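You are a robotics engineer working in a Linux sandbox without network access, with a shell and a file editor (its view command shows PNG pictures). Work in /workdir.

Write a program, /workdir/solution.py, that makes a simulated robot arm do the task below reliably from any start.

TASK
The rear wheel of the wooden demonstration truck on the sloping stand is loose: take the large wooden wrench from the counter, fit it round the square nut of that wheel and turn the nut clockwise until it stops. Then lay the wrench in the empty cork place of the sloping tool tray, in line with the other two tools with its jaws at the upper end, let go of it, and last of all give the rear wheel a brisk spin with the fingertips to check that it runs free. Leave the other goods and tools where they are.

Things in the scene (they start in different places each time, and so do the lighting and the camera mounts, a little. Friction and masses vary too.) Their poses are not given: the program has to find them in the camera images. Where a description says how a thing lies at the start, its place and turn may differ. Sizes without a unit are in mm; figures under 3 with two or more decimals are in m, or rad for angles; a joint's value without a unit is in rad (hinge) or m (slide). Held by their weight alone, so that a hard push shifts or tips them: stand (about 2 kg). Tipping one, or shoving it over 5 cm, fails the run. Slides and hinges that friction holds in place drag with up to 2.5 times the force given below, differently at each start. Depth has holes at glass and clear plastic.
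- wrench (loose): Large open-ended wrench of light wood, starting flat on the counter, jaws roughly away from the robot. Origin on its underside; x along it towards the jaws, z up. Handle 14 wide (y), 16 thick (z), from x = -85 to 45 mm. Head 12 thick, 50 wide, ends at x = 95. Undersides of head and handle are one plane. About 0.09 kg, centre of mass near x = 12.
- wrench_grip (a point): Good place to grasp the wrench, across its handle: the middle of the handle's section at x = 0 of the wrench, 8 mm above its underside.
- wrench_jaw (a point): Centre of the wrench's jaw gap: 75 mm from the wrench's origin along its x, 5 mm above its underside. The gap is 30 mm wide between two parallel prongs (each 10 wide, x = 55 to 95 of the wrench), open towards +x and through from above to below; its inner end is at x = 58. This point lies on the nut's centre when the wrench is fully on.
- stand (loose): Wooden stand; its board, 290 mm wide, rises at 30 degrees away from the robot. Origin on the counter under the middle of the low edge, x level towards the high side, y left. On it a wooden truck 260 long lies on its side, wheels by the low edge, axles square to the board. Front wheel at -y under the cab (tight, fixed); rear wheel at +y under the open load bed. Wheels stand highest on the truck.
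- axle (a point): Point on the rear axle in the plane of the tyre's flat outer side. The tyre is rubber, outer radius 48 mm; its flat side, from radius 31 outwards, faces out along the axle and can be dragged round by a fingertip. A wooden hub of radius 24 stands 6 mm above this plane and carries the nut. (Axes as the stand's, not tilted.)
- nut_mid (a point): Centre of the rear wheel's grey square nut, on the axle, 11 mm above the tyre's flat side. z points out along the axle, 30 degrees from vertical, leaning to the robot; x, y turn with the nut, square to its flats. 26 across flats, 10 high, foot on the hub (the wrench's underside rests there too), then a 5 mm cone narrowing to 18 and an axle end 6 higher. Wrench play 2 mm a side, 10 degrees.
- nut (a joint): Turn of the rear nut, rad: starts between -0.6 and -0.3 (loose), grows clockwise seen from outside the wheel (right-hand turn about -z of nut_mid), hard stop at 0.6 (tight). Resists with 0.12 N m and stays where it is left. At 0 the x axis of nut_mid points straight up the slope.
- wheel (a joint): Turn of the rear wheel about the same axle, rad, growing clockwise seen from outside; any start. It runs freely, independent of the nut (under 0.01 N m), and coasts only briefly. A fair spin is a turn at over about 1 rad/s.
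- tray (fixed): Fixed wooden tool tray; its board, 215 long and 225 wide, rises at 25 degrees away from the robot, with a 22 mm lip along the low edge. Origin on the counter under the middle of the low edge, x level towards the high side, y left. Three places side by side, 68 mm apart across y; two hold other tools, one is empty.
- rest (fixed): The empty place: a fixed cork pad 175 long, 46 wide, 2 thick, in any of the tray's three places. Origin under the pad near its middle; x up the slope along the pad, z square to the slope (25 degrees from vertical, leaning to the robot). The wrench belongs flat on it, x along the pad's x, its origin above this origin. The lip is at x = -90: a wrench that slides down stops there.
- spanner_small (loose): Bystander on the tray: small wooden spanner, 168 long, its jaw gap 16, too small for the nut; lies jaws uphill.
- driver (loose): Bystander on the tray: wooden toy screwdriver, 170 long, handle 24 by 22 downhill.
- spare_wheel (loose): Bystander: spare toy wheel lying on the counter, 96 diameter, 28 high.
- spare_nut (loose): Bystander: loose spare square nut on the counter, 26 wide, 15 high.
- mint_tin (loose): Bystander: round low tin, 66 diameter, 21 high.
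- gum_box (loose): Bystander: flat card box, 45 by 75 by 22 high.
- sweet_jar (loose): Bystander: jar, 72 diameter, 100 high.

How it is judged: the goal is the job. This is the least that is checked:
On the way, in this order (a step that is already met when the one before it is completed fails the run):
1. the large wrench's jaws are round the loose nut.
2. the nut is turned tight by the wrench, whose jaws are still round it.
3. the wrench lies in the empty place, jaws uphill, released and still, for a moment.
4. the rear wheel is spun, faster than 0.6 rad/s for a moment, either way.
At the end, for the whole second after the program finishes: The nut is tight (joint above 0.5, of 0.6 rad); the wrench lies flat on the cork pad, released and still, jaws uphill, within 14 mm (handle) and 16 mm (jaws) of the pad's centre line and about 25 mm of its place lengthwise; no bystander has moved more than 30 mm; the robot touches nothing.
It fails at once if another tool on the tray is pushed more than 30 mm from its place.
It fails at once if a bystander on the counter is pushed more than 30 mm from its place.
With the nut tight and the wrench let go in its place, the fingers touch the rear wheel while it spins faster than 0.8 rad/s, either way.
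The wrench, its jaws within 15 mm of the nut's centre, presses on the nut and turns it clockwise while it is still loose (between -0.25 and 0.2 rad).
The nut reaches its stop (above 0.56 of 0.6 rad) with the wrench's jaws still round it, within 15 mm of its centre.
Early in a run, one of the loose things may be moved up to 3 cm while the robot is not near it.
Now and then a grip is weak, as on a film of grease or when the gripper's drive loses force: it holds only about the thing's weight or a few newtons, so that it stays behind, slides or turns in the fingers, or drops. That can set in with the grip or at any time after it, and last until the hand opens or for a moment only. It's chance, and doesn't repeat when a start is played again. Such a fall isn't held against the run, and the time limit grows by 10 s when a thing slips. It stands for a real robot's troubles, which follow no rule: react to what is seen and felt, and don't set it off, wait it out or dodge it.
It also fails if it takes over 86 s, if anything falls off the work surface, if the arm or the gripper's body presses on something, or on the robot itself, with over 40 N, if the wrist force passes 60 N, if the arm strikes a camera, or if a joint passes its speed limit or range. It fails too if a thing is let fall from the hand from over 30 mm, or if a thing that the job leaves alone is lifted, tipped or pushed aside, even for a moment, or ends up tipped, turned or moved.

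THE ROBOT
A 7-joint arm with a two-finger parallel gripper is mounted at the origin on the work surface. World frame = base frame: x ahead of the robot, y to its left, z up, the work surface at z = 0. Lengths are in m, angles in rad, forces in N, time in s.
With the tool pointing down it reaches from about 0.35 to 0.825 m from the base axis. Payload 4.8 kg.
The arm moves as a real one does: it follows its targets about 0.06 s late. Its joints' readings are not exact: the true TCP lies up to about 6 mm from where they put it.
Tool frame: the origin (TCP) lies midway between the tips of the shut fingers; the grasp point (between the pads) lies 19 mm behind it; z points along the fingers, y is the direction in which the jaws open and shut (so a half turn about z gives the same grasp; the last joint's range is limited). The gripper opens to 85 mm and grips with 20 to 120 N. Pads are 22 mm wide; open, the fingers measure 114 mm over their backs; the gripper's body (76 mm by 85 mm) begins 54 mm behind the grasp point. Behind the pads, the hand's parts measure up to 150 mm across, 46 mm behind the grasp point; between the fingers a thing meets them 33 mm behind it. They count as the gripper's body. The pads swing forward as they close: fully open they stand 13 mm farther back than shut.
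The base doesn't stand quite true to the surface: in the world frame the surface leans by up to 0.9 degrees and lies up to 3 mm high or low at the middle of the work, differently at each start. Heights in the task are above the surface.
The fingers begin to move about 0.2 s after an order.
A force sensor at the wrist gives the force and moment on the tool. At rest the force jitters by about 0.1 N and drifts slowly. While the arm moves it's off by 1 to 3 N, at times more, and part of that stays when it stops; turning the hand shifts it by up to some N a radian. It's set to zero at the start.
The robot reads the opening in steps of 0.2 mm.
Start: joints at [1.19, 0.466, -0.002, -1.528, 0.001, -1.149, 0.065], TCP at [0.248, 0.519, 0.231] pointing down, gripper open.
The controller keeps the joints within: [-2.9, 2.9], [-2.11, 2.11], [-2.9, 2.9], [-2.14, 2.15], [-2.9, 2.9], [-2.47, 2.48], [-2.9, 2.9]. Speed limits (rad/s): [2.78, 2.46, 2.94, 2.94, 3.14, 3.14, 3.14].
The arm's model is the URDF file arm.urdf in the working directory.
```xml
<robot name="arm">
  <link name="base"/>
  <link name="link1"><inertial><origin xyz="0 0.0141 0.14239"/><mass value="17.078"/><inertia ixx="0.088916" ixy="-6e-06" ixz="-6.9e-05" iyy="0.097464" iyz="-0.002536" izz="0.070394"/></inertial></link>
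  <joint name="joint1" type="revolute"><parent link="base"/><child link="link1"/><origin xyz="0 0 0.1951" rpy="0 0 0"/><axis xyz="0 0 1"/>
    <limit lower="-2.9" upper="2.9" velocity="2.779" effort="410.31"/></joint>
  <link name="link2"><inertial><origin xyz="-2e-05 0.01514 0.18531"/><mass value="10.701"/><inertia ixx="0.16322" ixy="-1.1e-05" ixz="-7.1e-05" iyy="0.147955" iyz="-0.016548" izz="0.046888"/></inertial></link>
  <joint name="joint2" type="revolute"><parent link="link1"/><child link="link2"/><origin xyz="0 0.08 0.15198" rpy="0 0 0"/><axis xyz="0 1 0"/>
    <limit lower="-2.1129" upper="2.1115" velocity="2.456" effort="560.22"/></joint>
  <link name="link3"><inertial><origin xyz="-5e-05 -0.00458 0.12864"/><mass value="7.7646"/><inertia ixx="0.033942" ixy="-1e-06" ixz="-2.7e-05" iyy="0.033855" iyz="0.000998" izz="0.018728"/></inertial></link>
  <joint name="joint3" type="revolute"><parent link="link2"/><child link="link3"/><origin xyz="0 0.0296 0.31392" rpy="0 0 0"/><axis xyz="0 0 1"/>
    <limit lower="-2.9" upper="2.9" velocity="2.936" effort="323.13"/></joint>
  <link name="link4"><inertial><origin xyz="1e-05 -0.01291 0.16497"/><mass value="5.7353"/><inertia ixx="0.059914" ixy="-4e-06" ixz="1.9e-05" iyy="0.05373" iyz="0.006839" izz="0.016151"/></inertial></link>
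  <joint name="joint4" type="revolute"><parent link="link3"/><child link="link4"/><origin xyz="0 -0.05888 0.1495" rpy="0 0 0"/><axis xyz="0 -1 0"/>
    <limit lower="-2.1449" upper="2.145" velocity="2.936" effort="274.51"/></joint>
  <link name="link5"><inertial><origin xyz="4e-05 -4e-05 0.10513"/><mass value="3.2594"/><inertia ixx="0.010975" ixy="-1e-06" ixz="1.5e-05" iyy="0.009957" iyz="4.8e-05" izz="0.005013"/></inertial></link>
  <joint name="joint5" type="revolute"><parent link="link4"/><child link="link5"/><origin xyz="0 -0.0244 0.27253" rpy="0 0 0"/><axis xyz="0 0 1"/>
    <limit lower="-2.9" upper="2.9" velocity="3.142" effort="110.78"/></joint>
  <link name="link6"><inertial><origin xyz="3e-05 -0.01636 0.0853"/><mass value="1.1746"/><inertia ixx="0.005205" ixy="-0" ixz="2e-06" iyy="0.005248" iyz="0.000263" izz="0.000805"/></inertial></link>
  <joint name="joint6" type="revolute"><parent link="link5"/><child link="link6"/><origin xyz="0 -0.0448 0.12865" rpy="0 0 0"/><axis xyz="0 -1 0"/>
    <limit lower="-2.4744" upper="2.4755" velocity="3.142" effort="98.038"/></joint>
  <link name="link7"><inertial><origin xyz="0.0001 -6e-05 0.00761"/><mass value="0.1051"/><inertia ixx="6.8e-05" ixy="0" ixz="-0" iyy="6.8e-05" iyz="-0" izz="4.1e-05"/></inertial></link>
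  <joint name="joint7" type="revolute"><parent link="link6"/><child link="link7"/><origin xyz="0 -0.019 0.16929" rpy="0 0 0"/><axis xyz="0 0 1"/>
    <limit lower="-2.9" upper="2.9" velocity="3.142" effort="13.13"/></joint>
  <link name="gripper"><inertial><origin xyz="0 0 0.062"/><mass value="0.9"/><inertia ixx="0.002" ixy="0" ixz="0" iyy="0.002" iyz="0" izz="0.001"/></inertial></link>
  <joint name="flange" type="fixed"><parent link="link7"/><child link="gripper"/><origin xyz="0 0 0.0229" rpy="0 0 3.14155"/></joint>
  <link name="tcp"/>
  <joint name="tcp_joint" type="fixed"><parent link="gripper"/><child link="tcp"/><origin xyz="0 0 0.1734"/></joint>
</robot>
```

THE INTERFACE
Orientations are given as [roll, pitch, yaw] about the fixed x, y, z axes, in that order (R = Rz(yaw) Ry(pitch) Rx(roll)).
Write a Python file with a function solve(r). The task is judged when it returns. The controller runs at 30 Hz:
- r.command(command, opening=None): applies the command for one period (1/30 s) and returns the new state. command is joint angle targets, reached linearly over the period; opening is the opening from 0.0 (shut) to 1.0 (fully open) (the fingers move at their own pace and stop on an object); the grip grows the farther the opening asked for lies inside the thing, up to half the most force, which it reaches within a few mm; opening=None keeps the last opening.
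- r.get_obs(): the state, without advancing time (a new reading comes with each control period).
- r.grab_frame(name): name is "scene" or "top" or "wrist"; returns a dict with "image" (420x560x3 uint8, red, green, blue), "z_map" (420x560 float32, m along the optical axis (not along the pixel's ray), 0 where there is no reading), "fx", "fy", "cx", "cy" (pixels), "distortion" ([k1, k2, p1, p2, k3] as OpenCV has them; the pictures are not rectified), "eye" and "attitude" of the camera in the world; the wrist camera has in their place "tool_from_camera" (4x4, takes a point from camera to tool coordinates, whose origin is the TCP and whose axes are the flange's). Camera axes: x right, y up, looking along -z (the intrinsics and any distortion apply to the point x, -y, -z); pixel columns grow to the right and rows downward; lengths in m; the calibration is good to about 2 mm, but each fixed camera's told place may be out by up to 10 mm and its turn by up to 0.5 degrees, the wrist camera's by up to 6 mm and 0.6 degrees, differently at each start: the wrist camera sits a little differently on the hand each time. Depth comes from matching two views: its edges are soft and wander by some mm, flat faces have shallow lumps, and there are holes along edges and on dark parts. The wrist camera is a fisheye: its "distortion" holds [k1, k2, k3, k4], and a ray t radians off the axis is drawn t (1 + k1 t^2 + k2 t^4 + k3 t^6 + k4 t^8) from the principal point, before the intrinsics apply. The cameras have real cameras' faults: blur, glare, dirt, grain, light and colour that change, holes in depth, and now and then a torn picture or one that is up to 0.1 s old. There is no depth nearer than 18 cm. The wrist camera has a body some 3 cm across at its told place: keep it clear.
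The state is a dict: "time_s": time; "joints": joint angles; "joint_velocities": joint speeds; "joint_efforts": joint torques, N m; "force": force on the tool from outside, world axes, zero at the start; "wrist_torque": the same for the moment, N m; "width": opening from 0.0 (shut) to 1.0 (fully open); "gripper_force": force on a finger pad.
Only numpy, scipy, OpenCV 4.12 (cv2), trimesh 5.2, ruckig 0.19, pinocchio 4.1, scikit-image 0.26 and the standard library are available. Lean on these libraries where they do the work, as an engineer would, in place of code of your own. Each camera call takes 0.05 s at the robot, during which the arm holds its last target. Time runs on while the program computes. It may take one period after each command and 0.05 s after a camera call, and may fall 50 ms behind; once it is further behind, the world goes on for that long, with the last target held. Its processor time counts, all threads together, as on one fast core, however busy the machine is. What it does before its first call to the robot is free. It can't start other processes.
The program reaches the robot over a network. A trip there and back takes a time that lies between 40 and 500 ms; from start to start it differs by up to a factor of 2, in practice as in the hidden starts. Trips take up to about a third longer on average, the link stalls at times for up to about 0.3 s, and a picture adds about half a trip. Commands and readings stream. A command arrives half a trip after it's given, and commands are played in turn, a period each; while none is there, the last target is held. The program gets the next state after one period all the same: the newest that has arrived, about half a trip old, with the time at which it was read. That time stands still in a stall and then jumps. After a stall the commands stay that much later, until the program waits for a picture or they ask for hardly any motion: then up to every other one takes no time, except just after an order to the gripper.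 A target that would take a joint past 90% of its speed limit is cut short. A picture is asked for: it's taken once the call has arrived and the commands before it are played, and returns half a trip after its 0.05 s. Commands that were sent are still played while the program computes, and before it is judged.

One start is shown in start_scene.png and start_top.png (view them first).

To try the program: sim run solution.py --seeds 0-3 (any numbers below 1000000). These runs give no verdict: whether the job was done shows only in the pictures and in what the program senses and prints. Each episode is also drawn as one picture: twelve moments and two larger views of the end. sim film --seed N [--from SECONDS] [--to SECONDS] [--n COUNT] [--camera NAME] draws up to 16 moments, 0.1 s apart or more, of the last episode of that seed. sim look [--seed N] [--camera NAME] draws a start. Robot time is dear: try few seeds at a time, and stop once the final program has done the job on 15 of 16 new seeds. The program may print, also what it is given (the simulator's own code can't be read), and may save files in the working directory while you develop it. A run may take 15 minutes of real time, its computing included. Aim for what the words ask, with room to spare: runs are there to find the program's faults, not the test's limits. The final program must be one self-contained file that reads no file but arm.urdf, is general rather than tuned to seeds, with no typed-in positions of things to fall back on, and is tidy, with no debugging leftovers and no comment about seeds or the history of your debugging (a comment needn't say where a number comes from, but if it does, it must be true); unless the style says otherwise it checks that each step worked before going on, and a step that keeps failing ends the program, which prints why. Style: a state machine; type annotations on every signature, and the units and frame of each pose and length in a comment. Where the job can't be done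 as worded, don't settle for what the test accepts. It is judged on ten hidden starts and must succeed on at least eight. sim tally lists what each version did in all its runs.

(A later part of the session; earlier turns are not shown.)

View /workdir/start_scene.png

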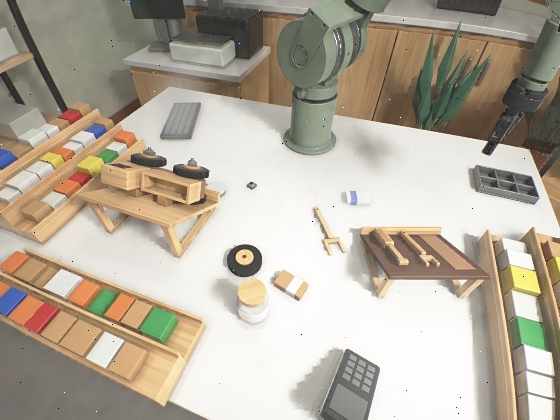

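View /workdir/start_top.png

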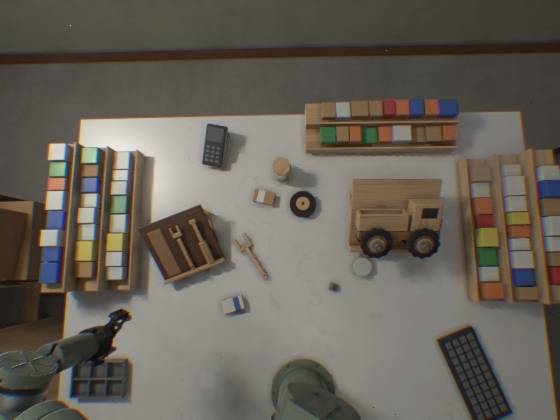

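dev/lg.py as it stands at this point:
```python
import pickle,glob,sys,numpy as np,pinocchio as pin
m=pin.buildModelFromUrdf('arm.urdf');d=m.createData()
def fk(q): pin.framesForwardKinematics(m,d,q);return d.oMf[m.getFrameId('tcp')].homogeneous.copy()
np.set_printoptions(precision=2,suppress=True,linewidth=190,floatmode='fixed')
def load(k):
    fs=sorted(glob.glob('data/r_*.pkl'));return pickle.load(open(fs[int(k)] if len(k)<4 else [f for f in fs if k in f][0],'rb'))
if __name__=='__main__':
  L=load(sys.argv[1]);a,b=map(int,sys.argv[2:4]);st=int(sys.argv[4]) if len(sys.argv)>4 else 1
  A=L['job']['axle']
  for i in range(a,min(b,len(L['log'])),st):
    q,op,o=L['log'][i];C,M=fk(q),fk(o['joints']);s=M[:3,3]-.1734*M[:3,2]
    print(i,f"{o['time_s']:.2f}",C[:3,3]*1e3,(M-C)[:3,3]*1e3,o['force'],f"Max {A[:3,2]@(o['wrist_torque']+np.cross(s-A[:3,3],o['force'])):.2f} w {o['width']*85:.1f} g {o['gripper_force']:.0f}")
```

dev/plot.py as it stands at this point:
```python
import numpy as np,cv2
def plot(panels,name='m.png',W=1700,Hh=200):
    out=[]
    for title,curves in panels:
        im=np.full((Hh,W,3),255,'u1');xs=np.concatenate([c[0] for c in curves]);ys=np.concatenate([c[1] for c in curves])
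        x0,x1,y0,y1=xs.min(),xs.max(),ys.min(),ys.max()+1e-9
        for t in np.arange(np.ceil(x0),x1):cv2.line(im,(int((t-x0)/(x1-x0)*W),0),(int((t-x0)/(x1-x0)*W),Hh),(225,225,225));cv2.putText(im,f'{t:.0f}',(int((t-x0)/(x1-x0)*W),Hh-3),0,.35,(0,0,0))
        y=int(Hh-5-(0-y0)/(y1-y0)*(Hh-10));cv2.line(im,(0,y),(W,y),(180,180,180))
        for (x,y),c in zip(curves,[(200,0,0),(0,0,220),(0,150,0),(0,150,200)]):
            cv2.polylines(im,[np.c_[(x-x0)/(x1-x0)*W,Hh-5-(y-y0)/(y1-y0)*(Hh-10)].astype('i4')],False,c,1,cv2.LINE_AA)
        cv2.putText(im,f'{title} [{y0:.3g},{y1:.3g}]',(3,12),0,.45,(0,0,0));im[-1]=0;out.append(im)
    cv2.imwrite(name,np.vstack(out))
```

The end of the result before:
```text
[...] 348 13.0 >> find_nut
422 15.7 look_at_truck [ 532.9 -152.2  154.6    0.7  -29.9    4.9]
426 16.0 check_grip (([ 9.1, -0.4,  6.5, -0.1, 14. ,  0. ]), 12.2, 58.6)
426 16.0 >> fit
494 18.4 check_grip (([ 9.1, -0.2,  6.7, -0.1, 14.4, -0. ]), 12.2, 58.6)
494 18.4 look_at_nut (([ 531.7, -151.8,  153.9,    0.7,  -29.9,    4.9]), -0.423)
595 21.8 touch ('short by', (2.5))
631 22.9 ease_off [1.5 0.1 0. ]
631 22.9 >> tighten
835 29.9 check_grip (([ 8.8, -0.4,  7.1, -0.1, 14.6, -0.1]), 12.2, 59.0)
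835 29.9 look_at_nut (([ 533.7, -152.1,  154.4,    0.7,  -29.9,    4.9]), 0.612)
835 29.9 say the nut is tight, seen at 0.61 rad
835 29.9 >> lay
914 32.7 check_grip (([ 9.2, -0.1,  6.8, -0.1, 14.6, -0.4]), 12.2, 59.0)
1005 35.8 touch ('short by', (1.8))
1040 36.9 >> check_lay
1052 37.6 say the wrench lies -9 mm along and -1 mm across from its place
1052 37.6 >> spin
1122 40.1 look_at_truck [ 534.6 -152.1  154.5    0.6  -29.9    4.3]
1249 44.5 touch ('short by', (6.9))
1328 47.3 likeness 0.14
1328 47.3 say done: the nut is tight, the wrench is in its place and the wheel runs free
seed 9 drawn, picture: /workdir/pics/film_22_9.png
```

```bash
cd /workdir; python3 dev/lg.py 452.3 1285 1316 2; cat > dev/g.py <<'E'
import sys;sys.path.insert(0,'dev')
from lg import *
from plot import plot
P=[]
for f in sorted(glob.glob('data/r_*.pkl'))[-int(sys.argv[1]):]:
    L=pickle.load(open(f,'rb'));g=lambda k:np.array([o[k] for _,_,o in L['log']]);t=g('time_s')
    P.append((f[-11:-4]+' grip blue, force red, gap green',[(t,g('gripper_force')),(t,np.linalg.norm(g('force'),axis=1)),(t,g('width')*85)]))
plot(P,Hh=130)
E
python3 dev/g.py 11
```

View /workdir/m.png

```text
1285 46.77 [ 428.14 -206.92  141.18] [-0.74  0.32  0.31] [0.17 0.80 0.09] Max -0.01 w 0.0 g 0
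1287 46.83 [ 428.24 -206.91  141.01] [-0.80  0.32  0.31] [-0.53  0.61  0.76] Max 0.01 w 0.0 g 1
1289 46.89 [ 428.30 -206.91  140.94] [-0.68  0.24  0.30] [-2.46  2.41  2.25] Max 0.01 w -0.0 g 2
1291 46.97 [ 428.33 -206.89  141.15] [-0.28  0.11  0.08] [-3.35  2.99  2.81] Max -0.00 w -0.0 g 2
1293 47.02 [ 428.35 -206.88  141.37] [-0.11  0.07 -0.22] [-3.79  2.68  4.30] Max -0.02 w -0.0 g 3
1295 47.11 [ 428.42 -206.84  141.42] [-0.17  0.05 -0.31] [-3.80  2.35  4.15] Max 0.00 w -0.0 g 3
1297 47.11 [ 429.76 -206.01  142.21] [-1.51 -0.78 -1.10] [-3.80  2.35  4.15] Max 0.00 w -0.0 g 3
1299 47.11 [ 433.87 -203.98  144.60] [-5.62 -2.80 -3.49] [-3.80  2.35  4.15] Max 0.00 w -0.0 g 3
1301 47.11 [ 441.02 -202.03  148.72] [-12.77  -4.76  -7.62] [-3.80  2.35  4.15] Max 0.00 w -0.0 g 3
1303 47.38 [ 450.11 -202.08  153.88] [-21.79  -4.72 -12.59] [-2.84  2.84  2.09] Max 0.01 w -0.0 g 2
1305 47.44 [ 457.64 -204.91  161.05] [-29.48  -2.03 -19.41] [-0.29  0.60 -0.09] Max 0.01 w 0.0 g 0
1307 47.51 [ 460.46 -209.19  171.11] [-31.95   2.83 -28.96] [-0.42  0.26  0.24] Max 0.01 w 0.0 g 0
1309 47.57 [ 463.07 -212.47  174.69] [-33.36   7.57 -31.71] [-0.90  0.74 -1.02] Max 0.05 w 0.0 g 0
1311 47.64 [ 464.17 -213.69  175.34] [-29.11   9.80 -29.40] [ 0.44  0.41 -1.54] Max 0.03 w 0.0 g 0
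1313 47.69 [ 464.11 -213.75  175.55] [-23.43  10.30 -26.40] [ 0.10  1.89 -0.77] Max 0.04 w 0.0 g 0
1315 47.77 [ 462.32 -213.84  178.70] [-11.32   9.21 -22.22] [-0.74 -0.04 -0.75] Max 0.05 w 0.0 g 0
```

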